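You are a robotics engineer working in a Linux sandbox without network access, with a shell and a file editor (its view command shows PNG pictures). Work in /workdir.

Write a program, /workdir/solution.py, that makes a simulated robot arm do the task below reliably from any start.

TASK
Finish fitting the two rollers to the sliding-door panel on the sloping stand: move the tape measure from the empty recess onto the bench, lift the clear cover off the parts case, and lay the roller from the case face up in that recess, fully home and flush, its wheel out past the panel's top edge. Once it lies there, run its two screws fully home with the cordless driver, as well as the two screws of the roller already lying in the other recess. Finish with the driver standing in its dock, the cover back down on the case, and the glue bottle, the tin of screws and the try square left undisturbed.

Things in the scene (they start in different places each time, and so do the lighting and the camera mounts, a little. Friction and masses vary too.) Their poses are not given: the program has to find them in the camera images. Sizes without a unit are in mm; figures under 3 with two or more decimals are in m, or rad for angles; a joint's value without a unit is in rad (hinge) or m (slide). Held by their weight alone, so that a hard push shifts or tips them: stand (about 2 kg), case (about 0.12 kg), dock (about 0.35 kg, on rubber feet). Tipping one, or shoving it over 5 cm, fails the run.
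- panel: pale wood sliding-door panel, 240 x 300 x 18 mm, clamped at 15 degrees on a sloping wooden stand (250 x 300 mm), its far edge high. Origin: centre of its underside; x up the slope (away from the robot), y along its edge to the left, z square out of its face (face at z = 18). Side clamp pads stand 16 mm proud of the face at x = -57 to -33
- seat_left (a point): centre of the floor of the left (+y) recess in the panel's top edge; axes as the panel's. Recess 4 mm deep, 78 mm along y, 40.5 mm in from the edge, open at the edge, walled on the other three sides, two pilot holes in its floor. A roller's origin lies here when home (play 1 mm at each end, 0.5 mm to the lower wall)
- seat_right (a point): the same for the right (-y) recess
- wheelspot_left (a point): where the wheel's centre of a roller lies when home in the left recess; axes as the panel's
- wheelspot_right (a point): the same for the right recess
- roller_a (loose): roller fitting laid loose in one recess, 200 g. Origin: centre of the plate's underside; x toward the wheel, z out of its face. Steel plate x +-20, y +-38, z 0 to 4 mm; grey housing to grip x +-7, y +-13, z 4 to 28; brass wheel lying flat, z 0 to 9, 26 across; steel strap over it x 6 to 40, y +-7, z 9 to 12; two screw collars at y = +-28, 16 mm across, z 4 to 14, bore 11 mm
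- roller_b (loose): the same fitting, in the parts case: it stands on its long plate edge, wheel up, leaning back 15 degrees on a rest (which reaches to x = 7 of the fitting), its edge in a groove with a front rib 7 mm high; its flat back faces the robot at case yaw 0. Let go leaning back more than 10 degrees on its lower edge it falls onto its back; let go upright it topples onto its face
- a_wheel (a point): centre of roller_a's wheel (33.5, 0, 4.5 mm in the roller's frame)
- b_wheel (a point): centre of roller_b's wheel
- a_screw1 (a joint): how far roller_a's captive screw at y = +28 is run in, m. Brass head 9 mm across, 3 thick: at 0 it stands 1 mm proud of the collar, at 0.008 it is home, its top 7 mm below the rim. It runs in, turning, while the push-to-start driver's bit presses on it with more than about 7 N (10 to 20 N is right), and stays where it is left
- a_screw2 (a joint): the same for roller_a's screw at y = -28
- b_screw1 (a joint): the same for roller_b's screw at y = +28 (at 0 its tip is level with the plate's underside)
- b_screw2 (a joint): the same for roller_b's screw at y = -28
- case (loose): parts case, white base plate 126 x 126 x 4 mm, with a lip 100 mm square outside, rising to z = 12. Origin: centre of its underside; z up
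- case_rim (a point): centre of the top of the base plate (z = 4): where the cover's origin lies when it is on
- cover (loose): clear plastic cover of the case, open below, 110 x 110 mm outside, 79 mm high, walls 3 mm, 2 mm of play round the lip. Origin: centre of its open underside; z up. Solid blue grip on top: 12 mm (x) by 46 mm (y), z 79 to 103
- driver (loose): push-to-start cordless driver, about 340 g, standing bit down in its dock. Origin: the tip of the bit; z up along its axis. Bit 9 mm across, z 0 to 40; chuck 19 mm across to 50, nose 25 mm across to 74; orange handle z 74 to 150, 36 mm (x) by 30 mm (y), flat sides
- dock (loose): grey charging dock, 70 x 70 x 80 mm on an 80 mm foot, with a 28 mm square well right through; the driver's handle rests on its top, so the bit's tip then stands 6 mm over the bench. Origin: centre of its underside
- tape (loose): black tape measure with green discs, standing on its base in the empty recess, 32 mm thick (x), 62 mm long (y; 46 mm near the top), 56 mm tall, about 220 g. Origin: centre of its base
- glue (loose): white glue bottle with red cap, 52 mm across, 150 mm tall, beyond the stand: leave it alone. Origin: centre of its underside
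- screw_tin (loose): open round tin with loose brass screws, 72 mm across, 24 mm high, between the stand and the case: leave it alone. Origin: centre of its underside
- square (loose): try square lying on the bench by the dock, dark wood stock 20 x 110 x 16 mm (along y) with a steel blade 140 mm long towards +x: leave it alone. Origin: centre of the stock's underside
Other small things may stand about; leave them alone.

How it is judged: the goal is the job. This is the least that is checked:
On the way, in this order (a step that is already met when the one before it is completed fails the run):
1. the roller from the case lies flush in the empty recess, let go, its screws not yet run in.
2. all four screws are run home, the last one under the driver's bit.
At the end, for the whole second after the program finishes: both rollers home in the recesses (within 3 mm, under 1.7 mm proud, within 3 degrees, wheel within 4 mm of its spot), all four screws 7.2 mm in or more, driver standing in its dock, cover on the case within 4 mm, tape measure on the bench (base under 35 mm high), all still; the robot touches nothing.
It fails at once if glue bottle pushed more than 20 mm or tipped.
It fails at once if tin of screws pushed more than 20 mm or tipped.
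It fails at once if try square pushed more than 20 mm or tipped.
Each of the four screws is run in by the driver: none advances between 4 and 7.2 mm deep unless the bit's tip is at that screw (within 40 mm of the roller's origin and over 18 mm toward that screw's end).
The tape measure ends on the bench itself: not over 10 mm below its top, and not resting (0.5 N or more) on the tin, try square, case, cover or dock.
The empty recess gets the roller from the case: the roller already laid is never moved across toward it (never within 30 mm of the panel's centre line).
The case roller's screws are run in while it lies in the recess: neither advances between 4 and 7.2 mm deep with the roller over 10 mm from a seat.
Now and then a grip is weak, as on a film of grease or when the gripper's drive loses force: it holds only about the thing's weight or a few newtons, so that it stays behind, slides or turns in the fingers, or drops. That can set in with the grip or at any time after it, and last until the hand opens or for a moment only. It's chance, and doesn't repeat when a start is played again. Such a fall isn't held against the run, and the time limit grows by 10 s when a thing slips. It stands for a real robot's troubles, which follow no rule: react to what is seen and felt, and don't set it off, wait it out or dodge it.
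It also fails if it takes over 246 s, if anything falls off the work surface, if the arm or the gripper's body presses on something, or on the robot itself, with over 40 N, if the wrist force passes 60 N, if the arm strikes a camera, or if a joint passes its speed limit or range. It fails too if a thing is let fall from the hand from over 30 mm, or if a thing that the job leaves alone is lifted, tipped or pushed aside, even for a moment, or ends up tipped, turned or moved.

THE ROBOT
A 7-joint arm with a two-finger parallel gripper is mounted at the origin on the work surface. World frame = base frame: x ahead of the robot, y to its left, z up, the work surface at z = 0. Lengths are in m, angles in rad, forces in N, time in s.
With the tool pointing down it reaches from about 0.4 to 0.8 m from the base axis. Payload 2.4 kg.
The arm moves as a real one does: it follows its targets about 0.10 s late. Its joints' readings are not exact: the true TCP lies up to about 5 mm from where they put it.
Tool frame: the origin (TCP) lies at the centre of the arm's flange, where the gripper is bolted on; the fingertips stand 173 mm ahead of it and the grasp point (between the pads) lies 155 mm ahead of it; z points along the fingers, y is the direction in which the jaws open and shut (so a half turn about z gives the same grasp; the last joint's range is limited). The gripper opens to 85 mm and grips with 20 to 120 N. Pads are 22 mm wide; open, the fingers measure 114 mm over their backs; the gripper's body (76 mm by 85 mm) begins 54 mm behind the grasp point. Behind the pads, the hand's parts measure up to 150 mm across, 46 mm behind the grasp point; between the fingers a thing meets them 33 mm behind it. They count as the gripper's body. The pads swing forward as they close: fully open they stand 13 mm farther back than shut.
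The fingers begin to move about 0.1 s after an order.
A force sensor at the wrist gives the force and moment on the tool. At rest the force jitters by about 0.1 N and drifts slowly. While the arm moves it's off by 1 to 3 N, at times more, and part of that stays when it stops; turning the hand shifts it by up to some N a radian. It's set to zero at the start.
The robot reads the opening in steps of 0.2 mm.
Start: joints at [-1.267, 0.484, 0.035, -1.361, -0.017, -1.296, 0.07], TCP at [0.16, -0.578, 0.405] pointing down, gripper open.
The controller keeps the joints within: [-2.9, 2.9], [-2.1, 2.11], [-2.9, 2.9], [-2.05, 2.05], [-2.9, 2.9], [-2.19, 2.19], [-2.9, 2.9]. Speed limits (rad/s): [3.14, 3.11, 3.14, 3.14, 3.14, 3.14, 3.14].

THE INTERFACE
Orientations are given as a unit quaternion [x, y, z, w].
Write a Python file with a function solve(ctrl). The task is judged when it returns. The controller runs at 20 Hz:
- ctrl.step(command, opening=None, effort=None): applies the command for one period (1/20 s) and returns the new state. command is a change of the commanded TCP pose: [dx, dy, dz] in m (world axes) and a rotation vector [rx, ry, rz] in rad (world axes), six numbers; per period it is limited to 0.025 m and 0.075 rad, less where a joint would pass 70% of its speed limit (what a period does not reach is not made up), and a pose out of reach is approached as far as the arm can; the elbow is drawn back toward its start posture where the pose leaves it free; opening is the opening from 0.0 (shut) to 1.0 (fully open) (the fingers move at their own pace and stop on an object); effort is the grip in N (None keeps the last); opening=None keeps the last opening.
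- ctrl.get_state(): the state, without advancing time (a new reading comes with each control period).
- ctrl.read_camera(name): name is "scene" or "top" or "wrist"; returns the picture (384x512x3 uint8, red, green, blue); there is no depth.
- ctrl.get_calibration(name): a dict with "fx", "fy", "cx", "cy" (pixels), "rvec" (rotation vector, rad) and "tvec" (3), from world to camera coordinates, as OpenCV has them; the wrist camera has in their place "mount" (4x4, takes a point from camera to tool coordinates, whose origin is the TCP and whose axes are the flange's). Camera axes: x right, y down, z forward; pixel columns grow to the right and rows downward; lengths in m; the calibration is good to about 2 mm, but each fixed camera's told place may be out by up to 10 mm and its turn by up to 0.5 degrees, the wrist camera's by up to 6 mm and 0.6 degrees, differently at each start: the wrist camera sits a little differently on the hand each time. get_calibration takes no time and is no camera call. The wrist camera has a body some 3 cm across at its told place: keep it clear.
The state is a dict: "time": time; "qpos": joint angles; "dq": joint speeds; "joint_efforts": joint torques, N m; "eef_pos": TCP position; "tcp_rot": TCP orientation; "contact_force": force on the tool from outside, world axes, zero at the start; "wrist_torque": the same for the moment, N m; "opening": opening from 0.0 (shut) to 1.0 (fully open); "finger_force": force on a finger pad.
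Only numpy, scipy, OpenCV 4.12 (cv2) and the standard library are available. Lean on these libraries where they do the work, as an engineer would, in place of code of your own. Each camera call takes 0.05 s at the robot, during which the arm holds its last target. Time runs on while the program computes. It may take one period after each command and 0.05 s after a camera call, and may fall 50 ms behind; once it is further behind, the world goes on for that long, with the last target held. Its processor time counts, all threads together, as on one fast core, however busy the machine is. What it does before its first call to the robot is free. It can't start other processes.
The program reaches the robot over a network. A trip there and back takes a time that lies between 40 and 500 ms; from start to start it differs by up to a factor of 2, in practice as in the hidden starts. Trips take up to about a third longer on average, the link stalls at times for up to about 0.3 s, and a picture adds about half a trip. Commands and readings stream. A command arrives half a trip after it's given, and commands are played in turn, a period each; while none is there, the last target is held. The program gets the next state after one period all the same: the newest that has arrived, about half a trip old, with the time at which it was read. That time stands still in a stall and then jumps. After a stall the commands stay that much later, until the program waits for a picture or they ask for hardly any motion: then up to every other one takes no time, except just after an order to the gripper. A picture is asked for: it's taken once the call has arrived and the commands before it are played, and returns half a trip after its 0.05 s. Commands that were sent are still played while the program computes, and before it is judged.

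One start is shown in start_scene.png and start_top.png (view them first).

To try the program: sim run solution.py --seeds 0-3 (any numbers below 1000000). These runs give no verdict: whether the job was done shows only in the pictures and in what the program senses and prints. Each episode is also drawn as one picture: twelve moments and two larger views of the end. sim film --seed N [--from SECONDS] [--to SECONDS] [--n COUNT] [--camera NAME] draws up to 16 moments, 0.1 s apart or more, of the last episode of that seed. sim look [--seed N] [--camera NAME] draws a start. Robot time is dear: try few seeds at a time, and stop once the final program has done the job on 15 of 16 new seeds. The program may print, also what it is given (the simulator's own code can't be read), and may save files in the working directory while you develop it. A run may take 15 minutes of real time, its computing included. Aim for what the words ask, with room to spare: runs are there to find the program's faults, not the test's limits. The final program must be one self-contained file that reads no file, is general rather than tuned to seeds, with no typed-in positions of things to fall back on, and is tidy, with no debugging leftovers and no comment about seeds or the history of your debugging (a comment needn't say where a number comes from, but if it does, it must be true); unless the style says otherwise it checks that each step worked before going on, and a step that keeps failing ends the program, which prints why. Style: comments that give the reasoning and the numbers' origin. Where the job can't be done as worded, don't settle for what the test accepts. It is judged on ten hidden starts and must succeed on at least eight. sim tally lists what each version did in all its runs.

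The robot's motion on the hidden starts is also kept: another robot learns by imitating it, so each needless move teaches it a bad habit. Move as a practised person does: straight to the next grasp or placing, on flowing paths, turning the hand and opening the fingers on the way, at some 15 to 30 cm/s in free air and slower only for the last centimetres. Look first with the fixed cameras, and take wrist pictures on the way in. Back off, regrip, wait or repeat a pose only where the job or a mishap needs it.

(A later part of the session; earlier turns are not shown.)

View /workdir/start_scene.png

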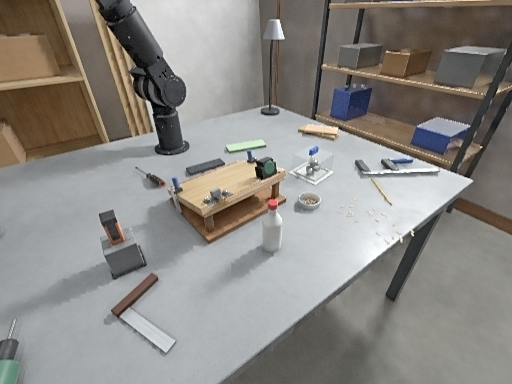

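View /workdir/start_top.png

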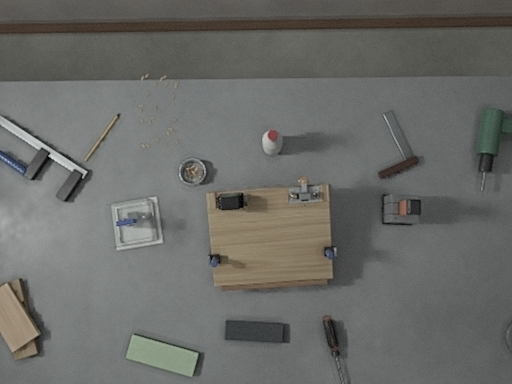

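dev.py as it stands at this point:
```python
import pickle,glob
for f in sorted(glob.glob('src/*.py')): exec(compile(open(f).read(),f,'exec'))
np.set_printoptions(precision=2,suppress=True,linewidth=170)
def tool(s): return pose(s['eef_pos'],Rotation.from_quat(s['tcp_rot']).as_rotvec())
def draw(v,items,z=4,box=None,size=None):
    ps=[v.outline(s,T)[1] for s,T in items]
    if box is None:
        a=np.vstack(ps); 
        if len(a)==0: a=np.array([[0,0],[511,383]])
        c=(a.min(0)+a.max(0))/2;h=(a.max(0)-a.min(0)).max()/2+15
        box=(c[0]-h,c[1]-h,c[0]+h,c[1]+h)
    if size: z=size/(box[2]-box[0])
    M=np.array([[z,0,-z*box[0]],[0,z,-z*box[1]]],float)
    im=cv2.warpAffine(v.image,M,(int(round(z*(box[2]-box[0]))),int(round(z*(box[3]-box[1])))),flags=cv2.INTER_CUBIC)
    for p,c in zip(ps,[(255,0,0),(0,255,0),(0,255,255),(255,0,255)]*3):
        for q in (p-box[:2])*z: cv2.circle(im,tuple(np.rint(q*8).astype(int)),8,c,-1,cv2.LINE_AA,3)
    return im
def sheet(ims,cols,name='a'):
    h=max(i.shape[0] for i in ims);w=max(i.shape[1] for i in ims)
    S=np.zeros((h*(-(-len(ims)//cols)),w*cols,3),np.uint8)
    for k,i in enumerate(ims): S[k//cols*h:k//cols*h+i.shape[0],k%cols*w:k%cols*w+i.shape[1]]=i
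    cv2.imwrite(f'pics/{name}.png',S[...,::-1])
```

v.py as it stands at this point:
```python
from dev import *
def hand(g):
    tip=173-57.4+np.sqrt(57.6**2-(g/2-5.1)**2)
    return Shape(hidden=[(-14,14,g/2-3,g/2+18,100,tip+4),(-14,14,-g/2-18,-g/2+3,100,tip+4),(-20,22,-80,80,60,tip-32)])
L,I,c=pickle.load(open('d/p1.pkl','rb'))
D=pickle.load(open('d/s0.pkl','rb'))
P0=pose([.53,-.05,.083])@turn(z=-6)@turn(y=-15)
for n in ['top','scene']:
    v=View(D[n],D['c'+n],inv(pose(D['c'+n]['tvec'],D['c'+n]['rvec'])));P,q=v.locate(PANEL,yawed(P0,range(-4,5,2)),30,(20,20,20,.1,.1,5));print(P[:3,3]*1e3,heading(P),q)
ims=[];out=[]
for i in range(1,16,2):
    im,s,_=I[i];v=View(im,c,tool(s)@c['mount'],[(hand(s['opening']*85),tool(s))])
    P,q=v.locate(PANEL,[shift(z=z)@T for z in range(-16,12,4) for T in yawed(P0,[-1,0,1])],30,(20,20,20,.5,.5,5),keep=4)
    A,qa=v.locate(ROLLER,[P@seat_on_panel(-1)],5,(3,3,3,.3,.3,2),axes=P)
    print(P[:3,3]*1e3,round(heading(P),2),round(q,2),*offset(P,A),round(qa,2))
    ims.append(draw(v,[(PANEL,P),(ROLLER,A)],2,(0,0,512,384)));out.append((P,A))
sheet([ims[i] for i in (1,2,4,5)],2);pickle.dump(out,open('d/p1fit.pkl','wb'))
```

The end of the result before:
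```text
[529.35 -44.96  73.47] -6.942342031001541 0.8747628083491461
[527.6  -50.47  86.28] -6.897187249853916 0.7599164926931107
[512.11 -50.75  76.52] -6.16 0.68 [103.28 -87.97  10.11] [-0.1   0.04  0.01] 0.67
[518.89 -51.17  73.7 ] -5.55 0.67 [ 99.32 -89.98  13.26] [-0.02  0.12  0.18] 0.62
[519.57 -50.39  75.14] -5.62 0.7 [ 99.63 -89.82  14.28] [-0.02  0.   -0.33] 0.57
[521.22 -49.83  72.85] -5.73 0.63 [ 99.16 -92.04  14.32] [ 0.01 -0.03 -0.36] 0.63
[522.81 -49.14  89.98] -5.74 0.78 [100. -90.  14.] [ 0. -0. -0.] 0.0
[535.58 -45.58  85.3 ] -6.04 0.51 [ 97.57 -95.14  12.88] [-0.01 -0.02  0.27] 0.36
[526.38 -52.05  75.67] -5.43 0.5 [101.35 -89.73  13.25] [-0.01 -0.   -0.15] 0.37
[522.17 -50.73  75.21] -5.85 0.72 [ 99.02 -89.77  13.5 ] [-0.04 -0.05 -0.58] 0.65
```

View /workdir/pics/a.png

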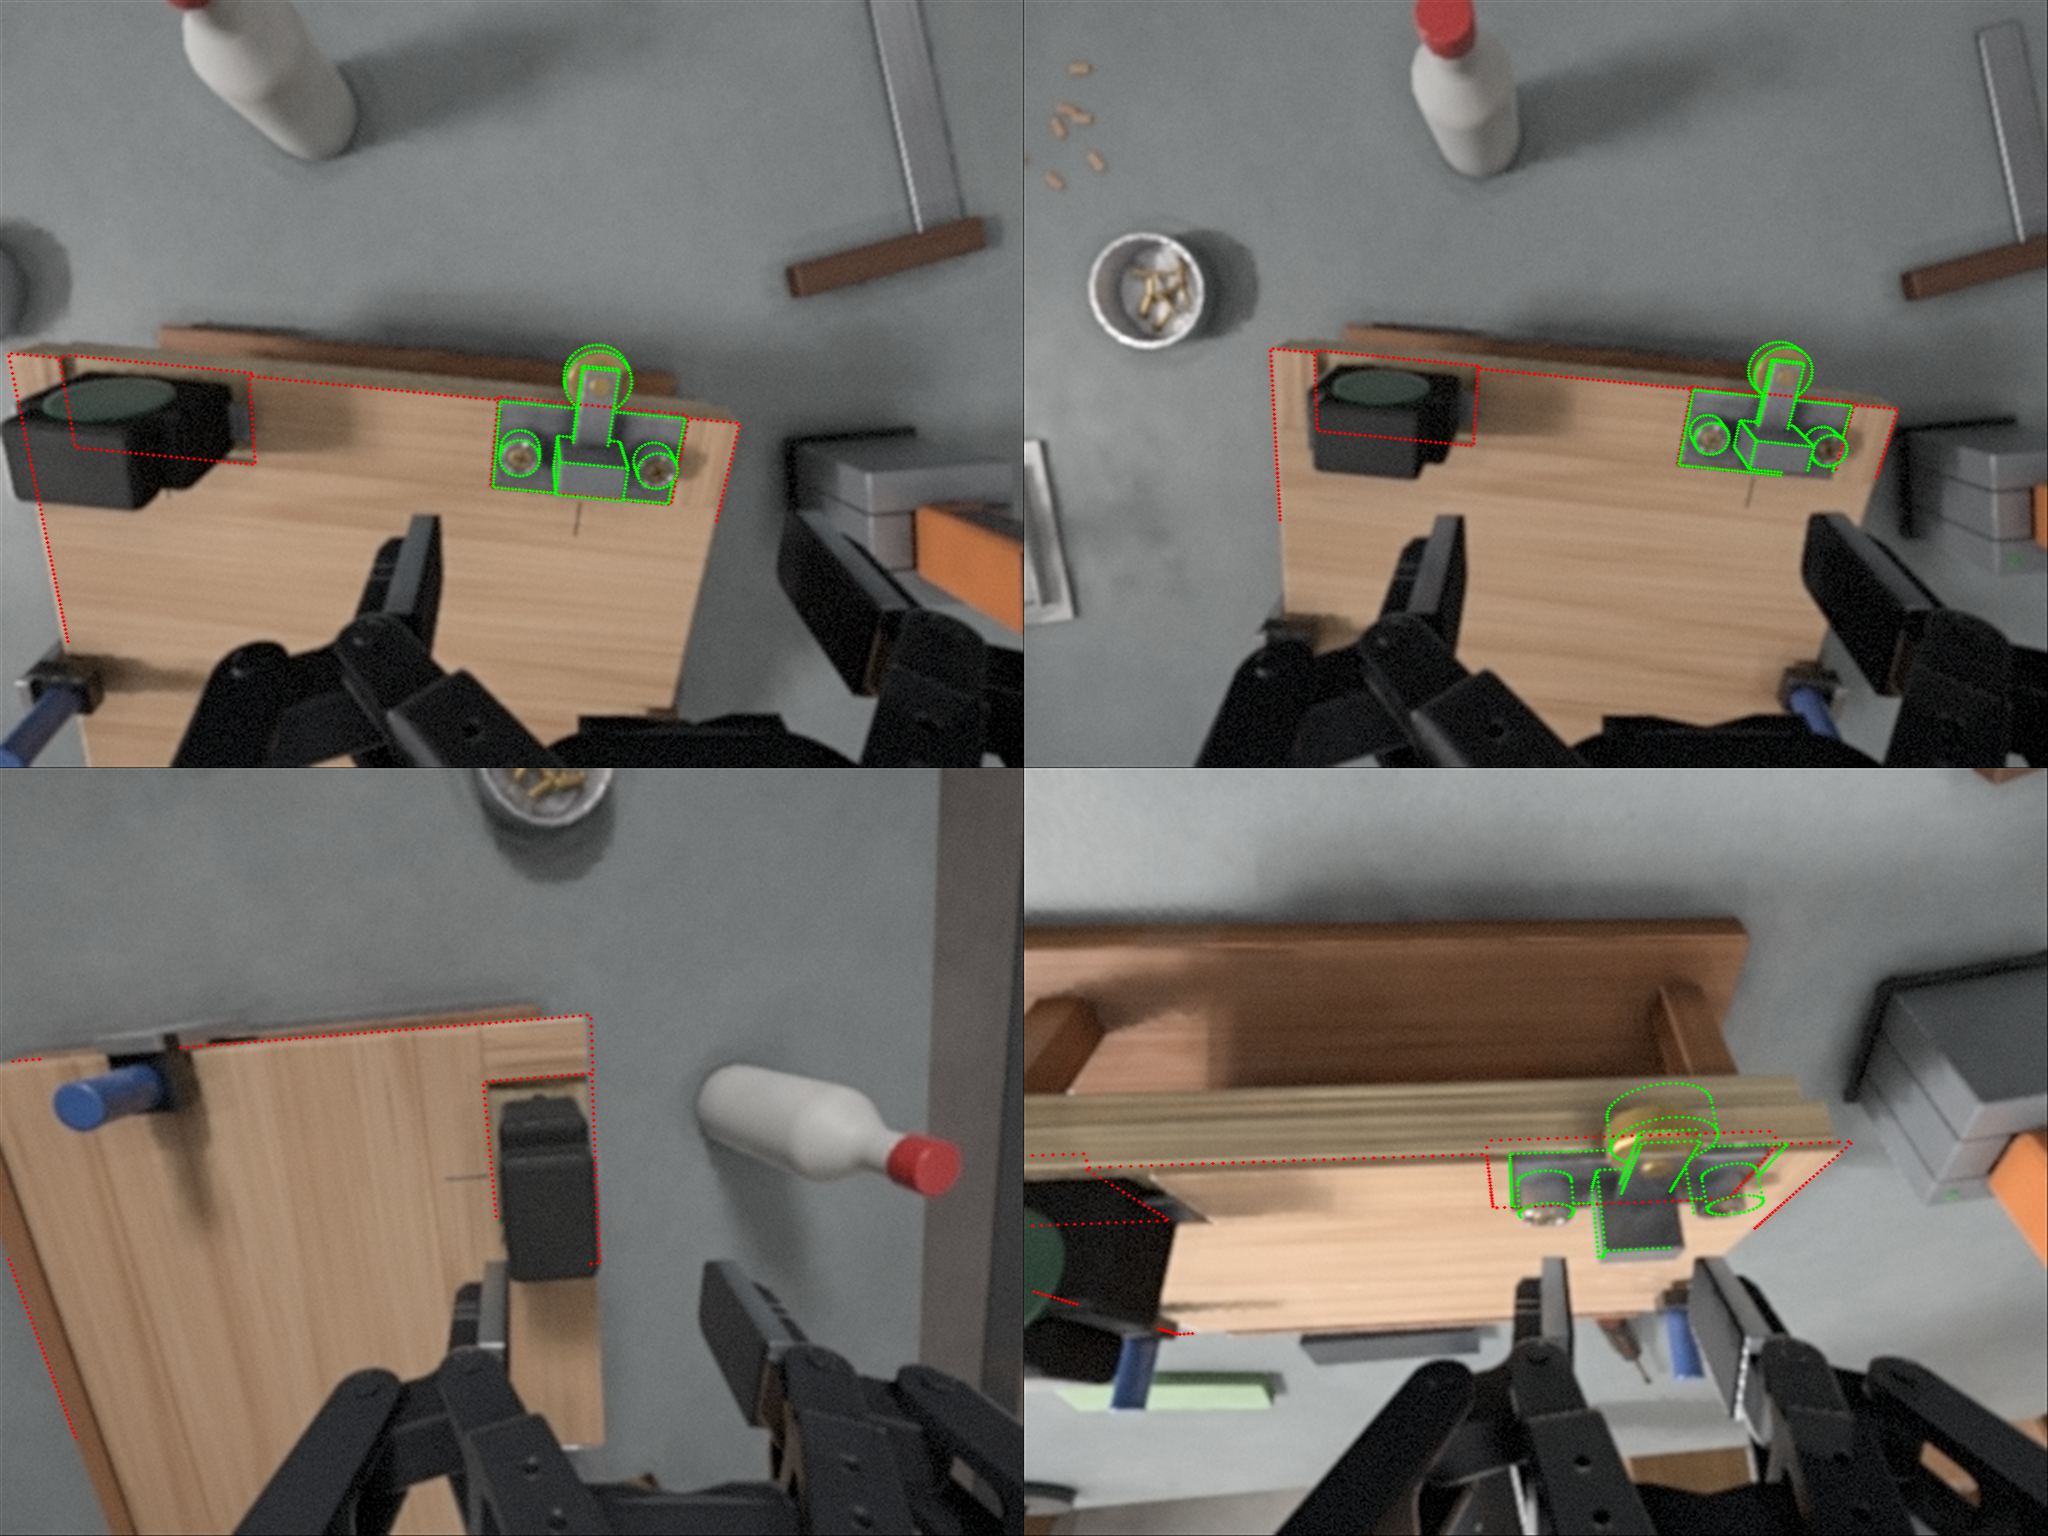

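```bash
cd /workdir; cat > ba.py <<'E'
from dev import *
from scipy.optimize import least_squares
def hand(g):
    tip=173-57.4+np.sqrt(57.6**2-(g/2-5.1)**2)
    return Shape(hidden=[(-14,14,g/2-3,g/2+18,100,tip+4),(-14,14,-g/2-18,-g/2+3,100,tip+4),(-20,22,-80,80,60,tip-32)])
L,I,c=pickle.load(open('d/p1.pkl','rb'));F=pickle.load(open('d/p1fit.pkl','rb'))
I=I[1:16:2];Ts=[tool(s) for _,s,_ in I]
P0=F[2][0]
def unp(x): return c['mount']@shift(*x[:3])@turn(*x[3:6]),P0@shift(*x[6:9])@turn(*x[9:12])
def proj(x,k,pts):
    M,P=unp(x);p=apply(inv(Ts[k]@M)@P,pts);u=p[:,:2]/p[:,2:];u=u*(1+x[13]*.01*(u*u).sum(1))[:,None]
    return u*c['fx']*(1+x[12]*.01)+[c['cx']+x[14],c['cy']+x[15]]
obs=[]
for k in (1,2,3,7):
    pts=np.array([(120,150,18),(120,-150,18),(0,0,18)])*MM;obs.append((k,pts,View(I[k][0],c,Ts[k]@c['mount']).project(apply(F[k][0],pts))))
obs.append((4,np.array([(120,150,18),(79.5,129,18),(120,-150,18)])*MM,np.array([(586,250),(486,315),(604,677)])/2))
obs.append((5,np.array([(120,-150,18),(120,51,18),(120,-51,18),(79.5,51,18)])*MM,np.array([(814,384),(128,407),(488,396),(190,454)])/2))
x=least_squares(lambda x:np.r_[np.concatenate([(proj(x,k,p)-u).ravel() for k,p,u in obs]),x[12:]*10],np.zeros(19)).x;print(x)
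TAPE=Shape(hidden=[(82,120,50,126,14,74)]);RA=Shape(hidden=[(78,124,-132,-48,10,19)])
def rol(x): return seat_on_panel(-1)@shift(x[16],x[17])@turn(z=x[18])
for free in (0,1):
  for reach in (4,3,2,2):
    M,P=unp(x);obs=[];ims=[]
    for k,(im,s,_) in enumerate(I):
        for S,Q,r in((PANEL,np.eye(4),0),(ROLLER,rol(x),1)):
            v=View(im,c,Ts[k]@M,[(hand(s['opening']*85),Ts[k]),(TAPE,P)]+([] if r else [(RA,P),(ROLLER,P@rol(x))]))
            w,px,n=v.outline(S,P@Q)
            if len(w)<5: continue
            pts=apply(inv(P@Q),w);px=proj(x,k,apply(Q,pts));e,st=v.edge_offsets(px,n,reach);obs.append((k,r,pts,px+e[:,None]*n,n,st))
    f=lambda x:[((proj(x,k,apply(rol(x),p) if r else p)-u)*n).sum(1)*st**.5 for k,r,p,u,n,st in obs]
    R=least_squares(lambda x:np.r_[np.concatenate(f(x)),x[12:16]*(0.1 if free else 1000)],x,loss='soft_l1',f_scale=.2);x=R.x
  print(x,R.cost,unp(x)[1][:3,3]*1e3,offset(turn(z=heading(unp(x)[1])),unp(x)[1])[1],np.array([np.median(abs(r)) for r in f(x)]))
  pickle.dump(x,open(f'd/ba{free}.pkl','wb'))
E
python3 ba.py
```

```text
[ -4.29 -47.12  11.79  -9.97  -1.35  -2.46  -3.34   4.43   9.04   2.76  11.14   1.62  -0.13   0.14  -0.01   0.02   0.     0.     0.  ]
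[ -6.4  -40.62  10.46  -8.48  -0.95  -2.66  -0.58   4.42   6.6    2.86   9.46   1.77   0.    -0.     0.    -0.    -1.76   0.61  -1.71] 364.5261017249956 [517.76 -45.76  81.36] [ 2.37 -5.39 -0.11] [0.18 0.24 0.22 0.44 0.47 0.52 0.26 0.14 0.32 0.24 0.5  0.32 0.47 0.2  0.17]
[ -9.11 -36.21  -0.82  -6.08  -0.51  -2.84   0.72   2.39   5.37   2.88   7.51   2.62   5.5   -2.73  -0.18  -7.22  -3.47   2.51  -3.03] 363.9571814675151 [519.13 -47.94  80.52] [ 2.2  -7.35 -0.14] [0.18 0.26 0.76 0.36 0.27 0.54 0.2  0.12 0.36 0.24 0.61 0.39 0.51 0.21 0.16]
```

```bash
cd /workdir; python3 - <<'E'
s=open('ba.py').read()
s=s.replace("x[12:]*10],np.zeros(19)).x;print(x)","x[12:]*10,x[:3]/4,x[3:6]/.4,x[9:11]/.3],np.zeros(19),loss='soft_l1').x;print(x);[print(k,(proj(x,k,p)-u).ravel()) for k,p,u in obs]")
s=s.replace("x[12:16]*(0.1 if free else 1000)]","x[12:16]*(0.1 if free else 1000),x[:3]/20,x[3:6]/2]")
s+='''
  if not free:
    M,P=unp(x);sheet([draw(View(I[k][0],c,Ts[k]@M),[(PANEL,P),(ROLLER,P@rol(x))],2,(0,0,512,384)) for k in (0,6,4,5)],2)
'''
open('ba.py','w').write(s)
E
python3 ba.py
```

View /workdir/pics/a.png

```text
[-3.8  -4.88 -0.64 -0.29  0.2   0.46  2.77  3.71 -2.01  0.    0.02 -0.7   0.01 -0.02 -0.    0.    0.    0.    0.  ]
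1 [-0.08 -1.45 -0.69 -0.07 -0.2  -0.52]
2 [ 1.26 -0.73 -1.02  0.22  0.1  -1.1 ]
3 [1.57 0.69 0.33 1.28 0.81 0.64]
7 [ 0.69  0.18 -1.82 -0.78 -0.12 -0.31]
4 [-0.37  0.27 -0.61 -1.19  1.28 70.33]
5 [ 0.18 -0.54 -0.74  0.83 -0.85 -0.4   1.14  0.72]
[-1.98 -1.39 -0.29  0.32 -0.21  0.72  2.28  4.38 -1.83  0.25 -0.47 -1.01 -0.    0.    0.   -0.   -0.56  0.19  0.08] 289.1959690108419 [522.65 -46.3   73.94] [  0.38 -15.28  -0.05] [0.18 0.38 0.29 0.42 0.23 0.41 0.36 0.27 0.18 0.76 0.42 0.41 0.46 0.23 0.41]
[-2.19 -1.9   1.09  0.71 -0.26  0.73  2.28  4.51 -2.04  0.19 -0.41 -0.96 -0.47 -0.17 -0.42 -2.38 -0.54  0.22  0.03] 286.34388798180777 [522.73 -46.18  73.74] [  0.31 -15.22  -0.04] [0.18 0.35 0.3  0.42 0.21 0.34 0.34 0.28 0.19 0.71 0.33 0.43 0.39 0.22 0.42]
```

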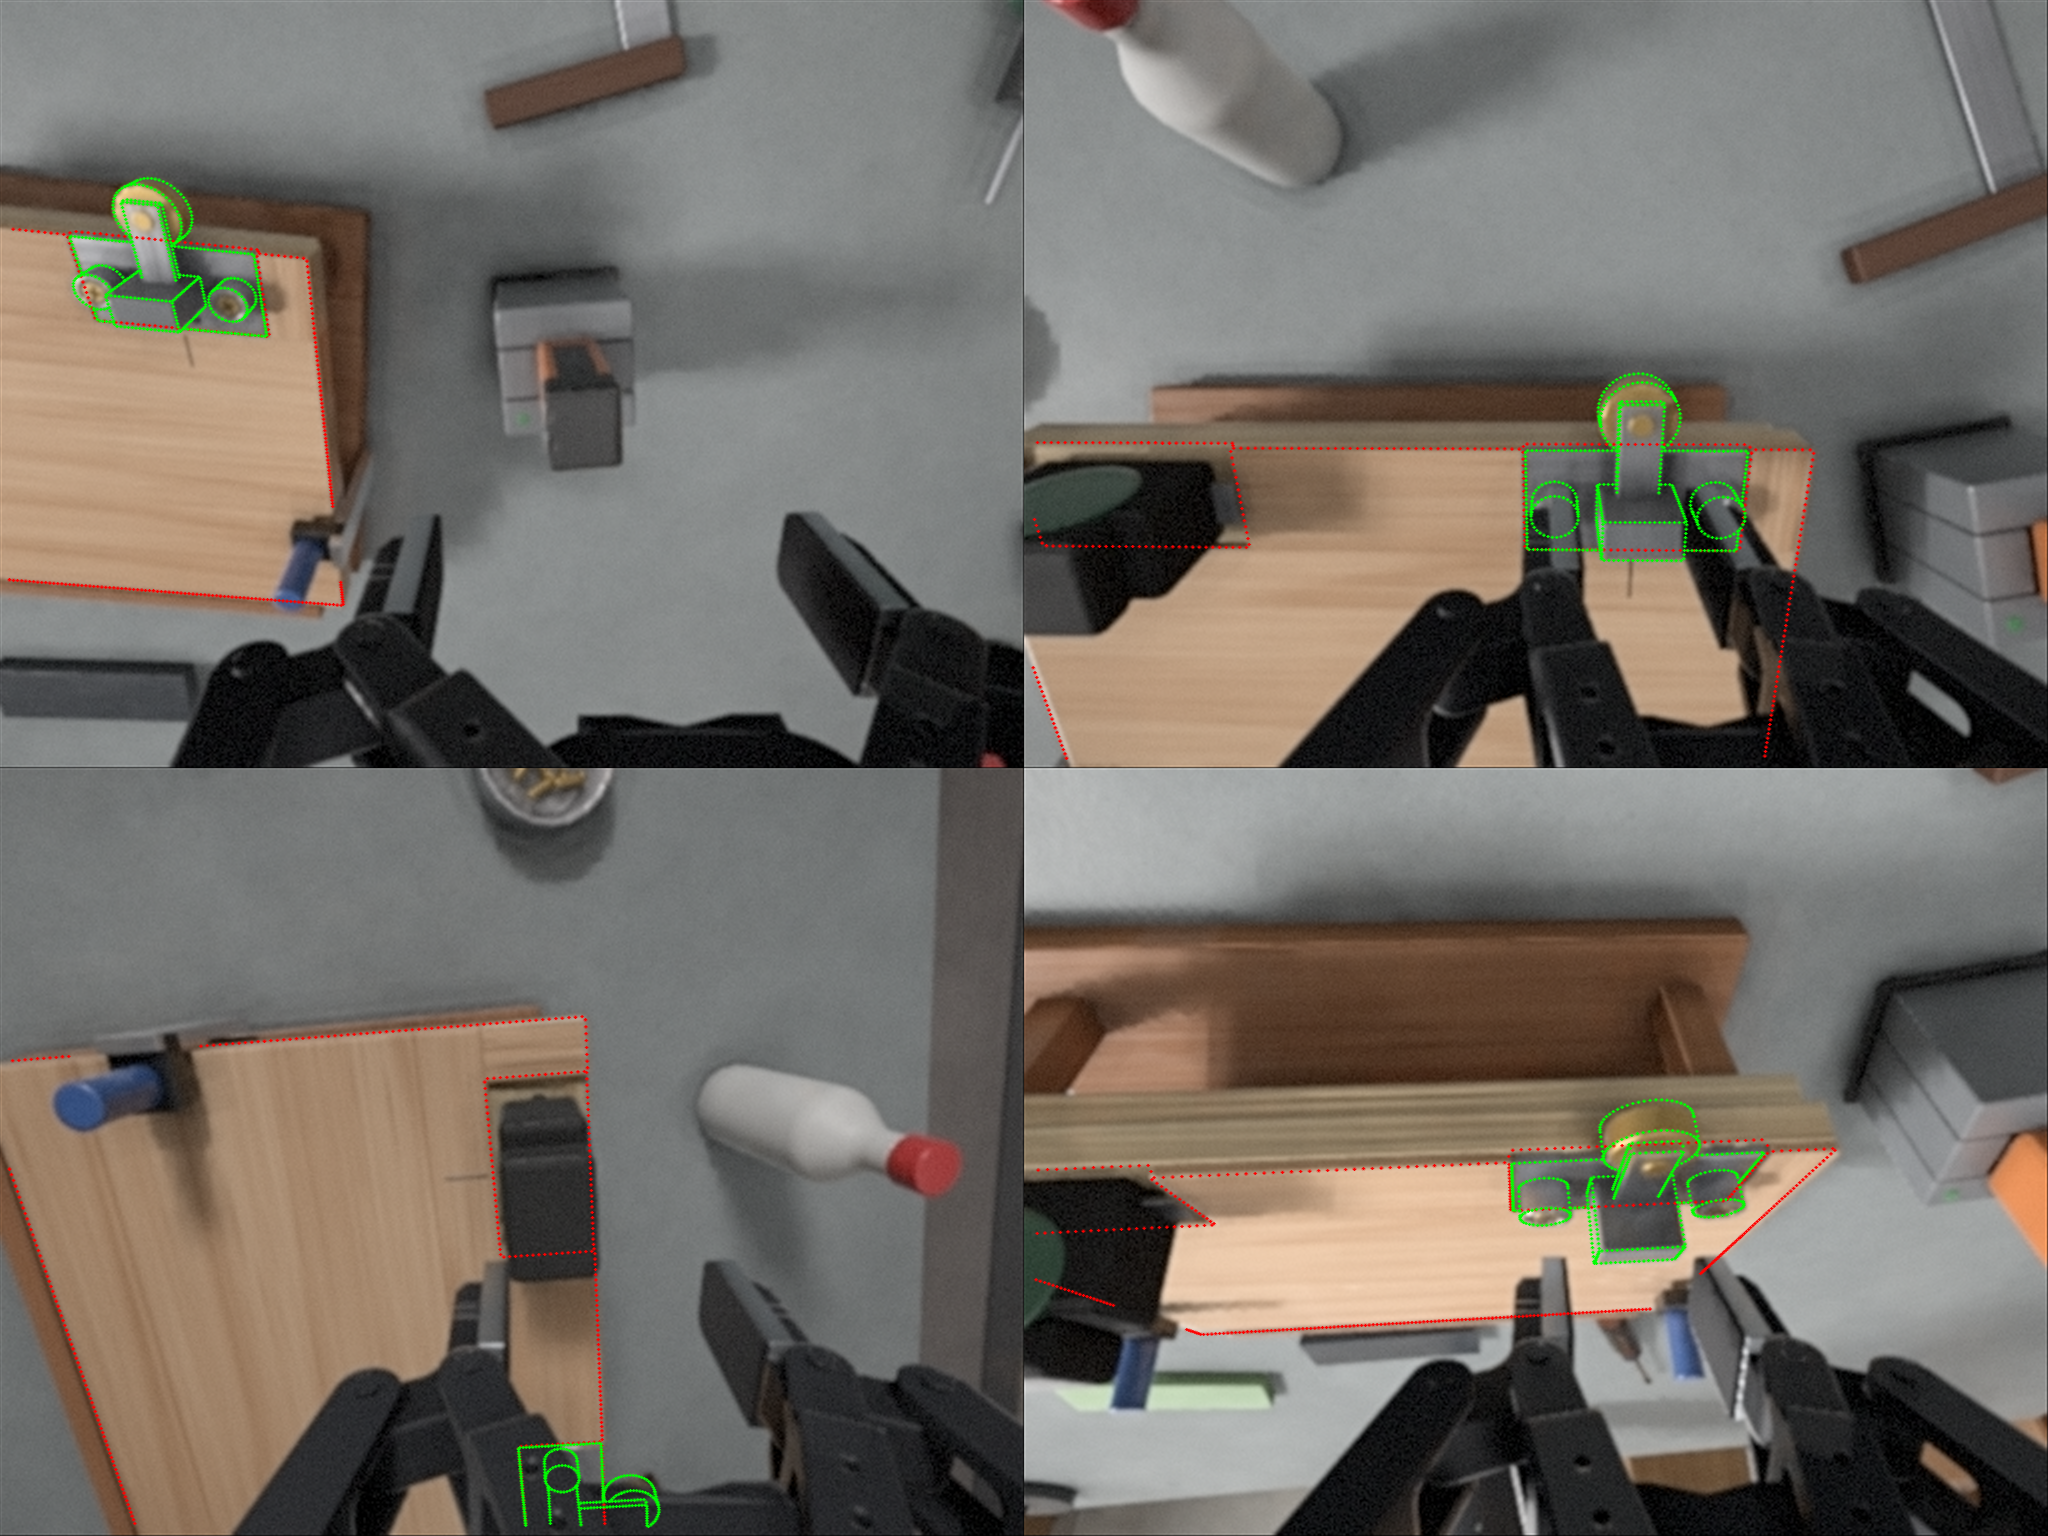

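```bash
cd /workdir; cat > hb.py <<'E'
from dev import *
from scipy.optimize import least_squares
Ds=[pickle.load(open(f'd/s{i}.pkl','rb')) for i in range(18)];c=Ds[0]['cwrist']
def lines(g):
    h,tip,xp,zp,w,d,xf,h2=g;Ls=[]
    for s in(1,-1):
        Ls+=[((9,s*h,tip),(-8,s*h,tip)),((xf,s*h,tip-3),(xf,s*h2,tip-(35 if s>0 else 22))),((xp,s*(w-.7),zp),(xp,s*8.5,zp)),((xp,s*w,zp-.7),(xp,s*w,zp-3)),((xp,s*6.5,zp-.3),(xp,s*1.5,zp-d)),((11,s*(h+1),tip),(11,s*(h+6),tip))]
    return np.array(Ls)
g=np.array([42.5,160,11,95,14.6,2.5,-11,42.5])
v=View(Ds[0]['wrist'],c,c['mount'])
# palm from seed 0 after pad-only fit
S=Shape(lines=lines(g)[[0,1,5,6,7,11]],pitch=.7)
T,q=v.locate(S,[shift(z=z) for z in range(-8,9,2)],9,(4,4,4,.01,.01,.01),keep=3);M=inv(T)@c['mount'];print(offset(c['mount'],M),q)
v.camera=M;r=v.ray([(160+634/4.9,225+651/4.9),(160+1127/4.9,225+648/4.9)]);t=-M[1,3]/r[:,1].mean();p=(M[:3,3]+t*r)*1e3;print(p)
g[2],g[3],g[4]=p[:,0].mean(),p[:,2].mean(),abs(p[0,1])
C=shift(z=140);Ms=[]
for it in range(3):
    S=Shape(lines=lines(g)-(0,0,140),pitch=.7);obs=[];X=[];ims=[]
    for D in Ds:
        v=View(D['wrist'],c,c['mount'])
        T,q=v.locate(S,[C@shift(z=z) for z in range(-8,9,2)],9,(4,4,4,.5,.5,.5),keep=3);M=inv(T)@c['mount'];X.append(np.r_[offset(c['mount'],M)])
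        if it==2: print(X[-1],round(q,2),offset(C,T)[0])
        ims.append(draw(v,[(S,T)],2,(190,240,450,384)))
        f=np.linspace(.05,.95,12)[:,None,None];Ln=lines(g)*MM;pts=(Ln[:,0]*(1-f)+Ln[:,1]*f).reshape(-1,3);v.camera=M
        px=v.project(pts);tg=np.tile(v.project(Ln[:,1])-v.project(Ln[:,0]),(12,1));n=tg[:,::-1]*(-1,1)/np.linalg.norm(tg,axis=1)[:,None];e,st=v.edge_offsets(px,n,3);obs.append((px+e[:,None]*n,n,st))
    def res(x):
        Ln=lines(x[:8])*MM;pts=(Ln[:,0]*(1-f)+Ln[:,1]*f).reshape(-1,3);r=[]
        for m,(u,n,st) in zip(x[8:].reshape(-1,6),obs):
            v.camera=c['mount']@shift(*m[:3])@turn(*m[3:]);r+=[((v.project(pts)-u)*n).sum(1)*st,m/[3,3,3,.3,.3,.3]*.3]
        return np.r_[np.concatenate(r),(x[0]-42.6)*3,(x[1]-160)*1,(x[6]+11)*3,(x[7]-x[0])*3]
    if it<2: x=least_squares(res,np.r_[g,np.ravel(X)],loss='soft_l1',f_scale=.3).x;g=x[:8];print(g,np.median(abs(res(x))))
print(np.mean(X,0),np.std(X,0));sheet(ims,3)
E
python3 hb.py
```

View /workdir/pics/a.png

```text
bash:  4965 Killed                     python3 hb.py
```

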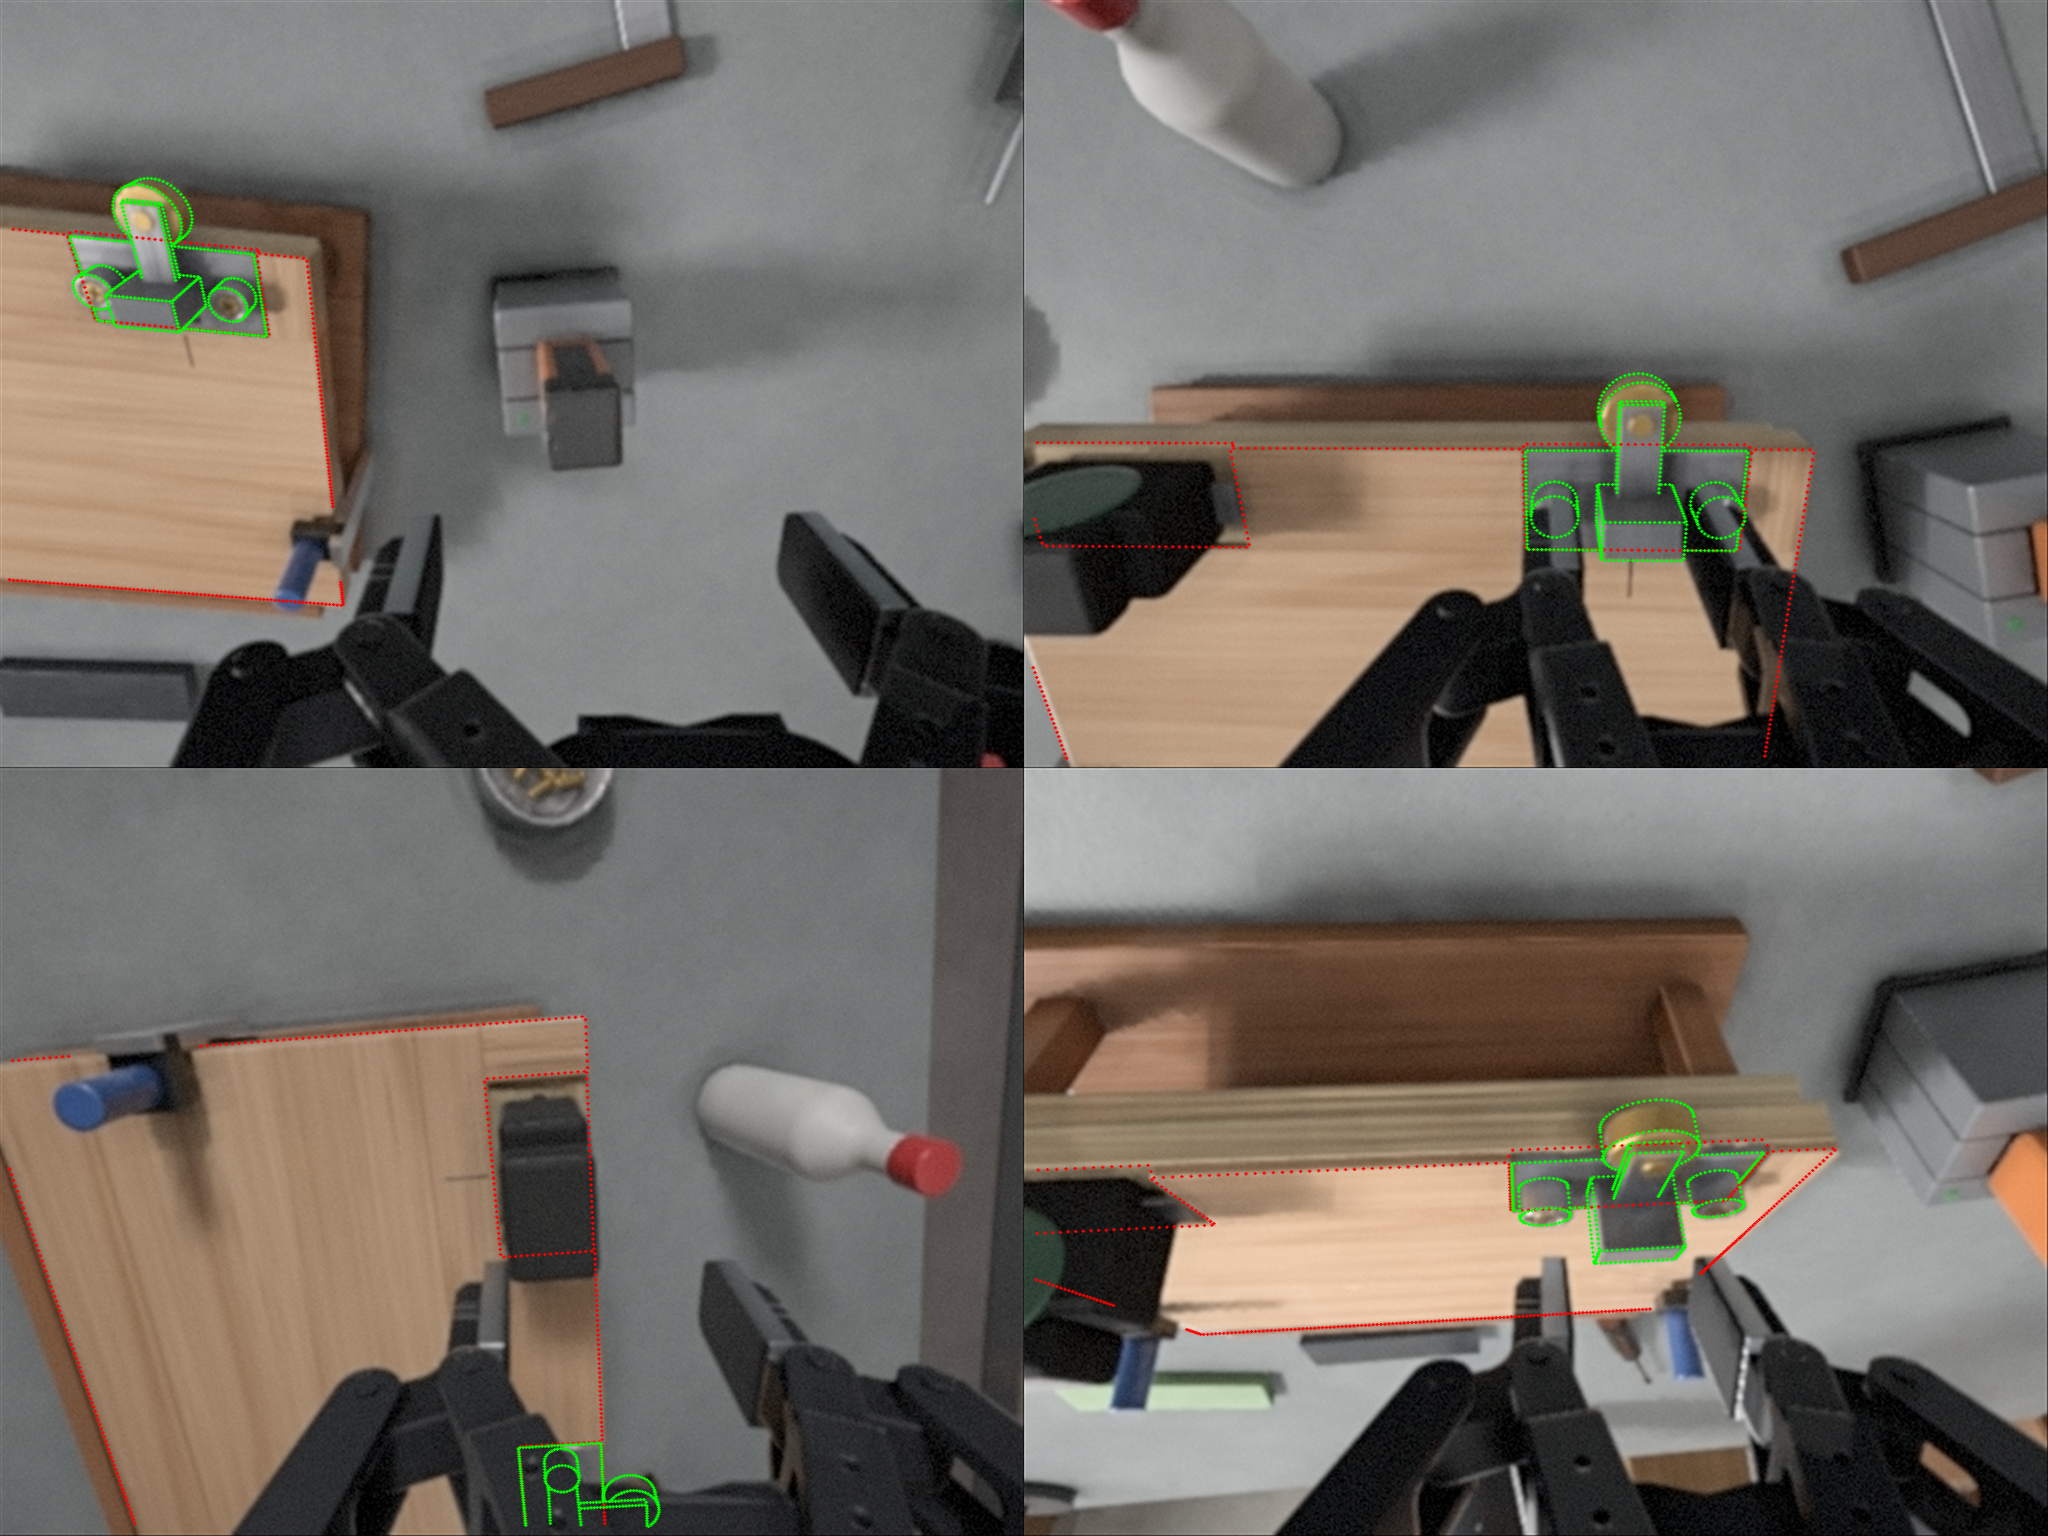

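```bash
cd /workdir; free -m | head -2; (ulimit -v 3000000; OPENBLAS_NUM_THREADS=1 timeout 280 python3 -u hb.py 2>&1 | tail -30)
```

```text
               total        used        free      shared  buff/cache   available
Mem:            8009         443        7689          13          33        7566
(array([ -2.31, -16.62,  -1.55]), array([ 0.,  0., -0.])) 0.1865671641791045
[[ 25.84 -14.67  99.69]
 [ 25.99  14.67  99.73]]
[       42.59       160.05 -14588495.61  50348191.51  10507953.44  -3586829.62       -11.          42.59] 0.0
Traceback (most recent call last):
  File "/workdir/hb.py", line 18, in <module>
    S=Shape(lines=lines(g)-(0,0,140),pitch=.7);obs=[];X=[];ims=[]
  File "src/a_fit.py", line 87, in __init__
    self.samples = np.vstack(samples)
                   ~~~~~~~~~^^^^^^^^^
numpy._core._exceptions._ArrayMemoryError: Unable to allocate 1.80 GiB for an array with shape (40270920, 6) and data type float64
```

```bash
cd /workdir; python3 - <<'E'
s=open('hb.py').read()
s=s.replace("[[0,1,5,6,7,11]],pitch","[[0,1,5,6,7,11]]-(0,0,140),pitch").replace("[shift(z=z) for z in range(-8,9,2)],9,(4,4,4,.01,.01,.01),keep=3);M=inv(T)@","[shift(z=140+z) for z in range(-8,9,2)],9,(4,4,4,.01,.01,.3),keep=3);M=shift(z=140)@inv(T)@").replace("keep=3);M=inv(T)@c['mount'];X","keep=3);M=C@inv(T)@c['mount'];X").replace("(x[7]-x[0])*3]","(x[7]-x[0])*3,(x[:8]-g)*.05]")
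open('hb.py','w').write(s)
E
export OPENBLAS_NUM_THREADS=1; (ulimit -v 3000000; timeout 280 python3 -u hb.py 2>&1 | tail -30)
```

View /workdir/pics/a.png

```text
(array([-2.09, -2.83,  2.35]), array([-0.  , -0.08,  0.24])) 0.8805970149253731
[[ 11.16 -14.73  99.17]
 [ 11.19  14.73  99.2 ]]
[ 42.44 159.53   9.57 100.73  15.19   1.66 -10.99  42.37] 0.06662725910708908
[ 42.56 159.63   9.53 100.79  15.25   1.68 -11.    42.52] 0.0564510868662044
[-3.1  -3.12  2.27 -0.04  0.33  0.34] 0.91 [-2.05  2.62 -2.92]
[ 3.37 -1.99  1.73 -0.01  0.04  0.23] 0.91 [-1.23 -3.27 -2.23]
[-0.71 -3.93 -0.33 -0.15 -0.29 -0.08] 0.88 [-3.53  1.3  -0.86]
[-1.07  0.11  3.96 -0.04  0.12  0.08] 0.89 [ 1.48  0.86 -3.6 ]
[-0.34  2.54 -2.64 -0.14 -0.06  0.45] 0.92 [2.   0.79 3.57]
[-1.8   4.76  0.09 -0.1  -0.15 -0.12] 0.91 [4.7  2.05 1.54]
[-2.18 -0.6   5.36  0.15 -0.06  0.23] 0.91 [ 1.01  2.49 -5.47]
[ 1.62  0.33  2.68  0.15 -0.15  0.33] 0.91 [ 1.03 -1.04 -2.66]
[ 1.76 -1.17  2.08  0.1  -0.21 -0.35] 0.91 [-0.7  -1.56 -2.6 ]
[-2.51 -0.86  2.74 -0.27 -0.22  0.03] 0.91 [ 0.61  3.01 -2.58]
[ 2.74 -2.2  -2.29 -0.03  0.2   0.22] 0.91 [-2.72 -3.03  1.57]
[-0.97 -3.41 -1.73  0.06 -0.54 -0.14] 0.91 [-3.88  2.09  0.21]
[-0.77  1.42  5.27  0.16  0.22 -0.05] 0.91 [ 2.73  0.26 -4.66]
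[-2.86 -1.06  3.75 -0.15 -0.33 -0.1 ] 0.91 [ 0.49  3.5  -3.83]
[-2.49 -2.57  1.4  -0.03  0.16 -0.  ] 0.92 [-1.94  2.13 -2.06]
[ 4.13  1.14  4.56  0.41  0.19 -0.03] 0.91 [ 1.79 -4.58 -4.46]
[ 0.68 -3.23  3.1   0.17 -0.19 -0.14] 0.91 [-2.37 -0.37 -4.32]
[ 0.68  2.83  5.87  0.1  -0.22 -0.41] 0.91 [ 4.3  -0.49 -4.89]
[-0.21 -0.61  2.1   0.02 -0.06  0.03] [2.15 2.36 2.54 0.16 0.22 0.23]
```

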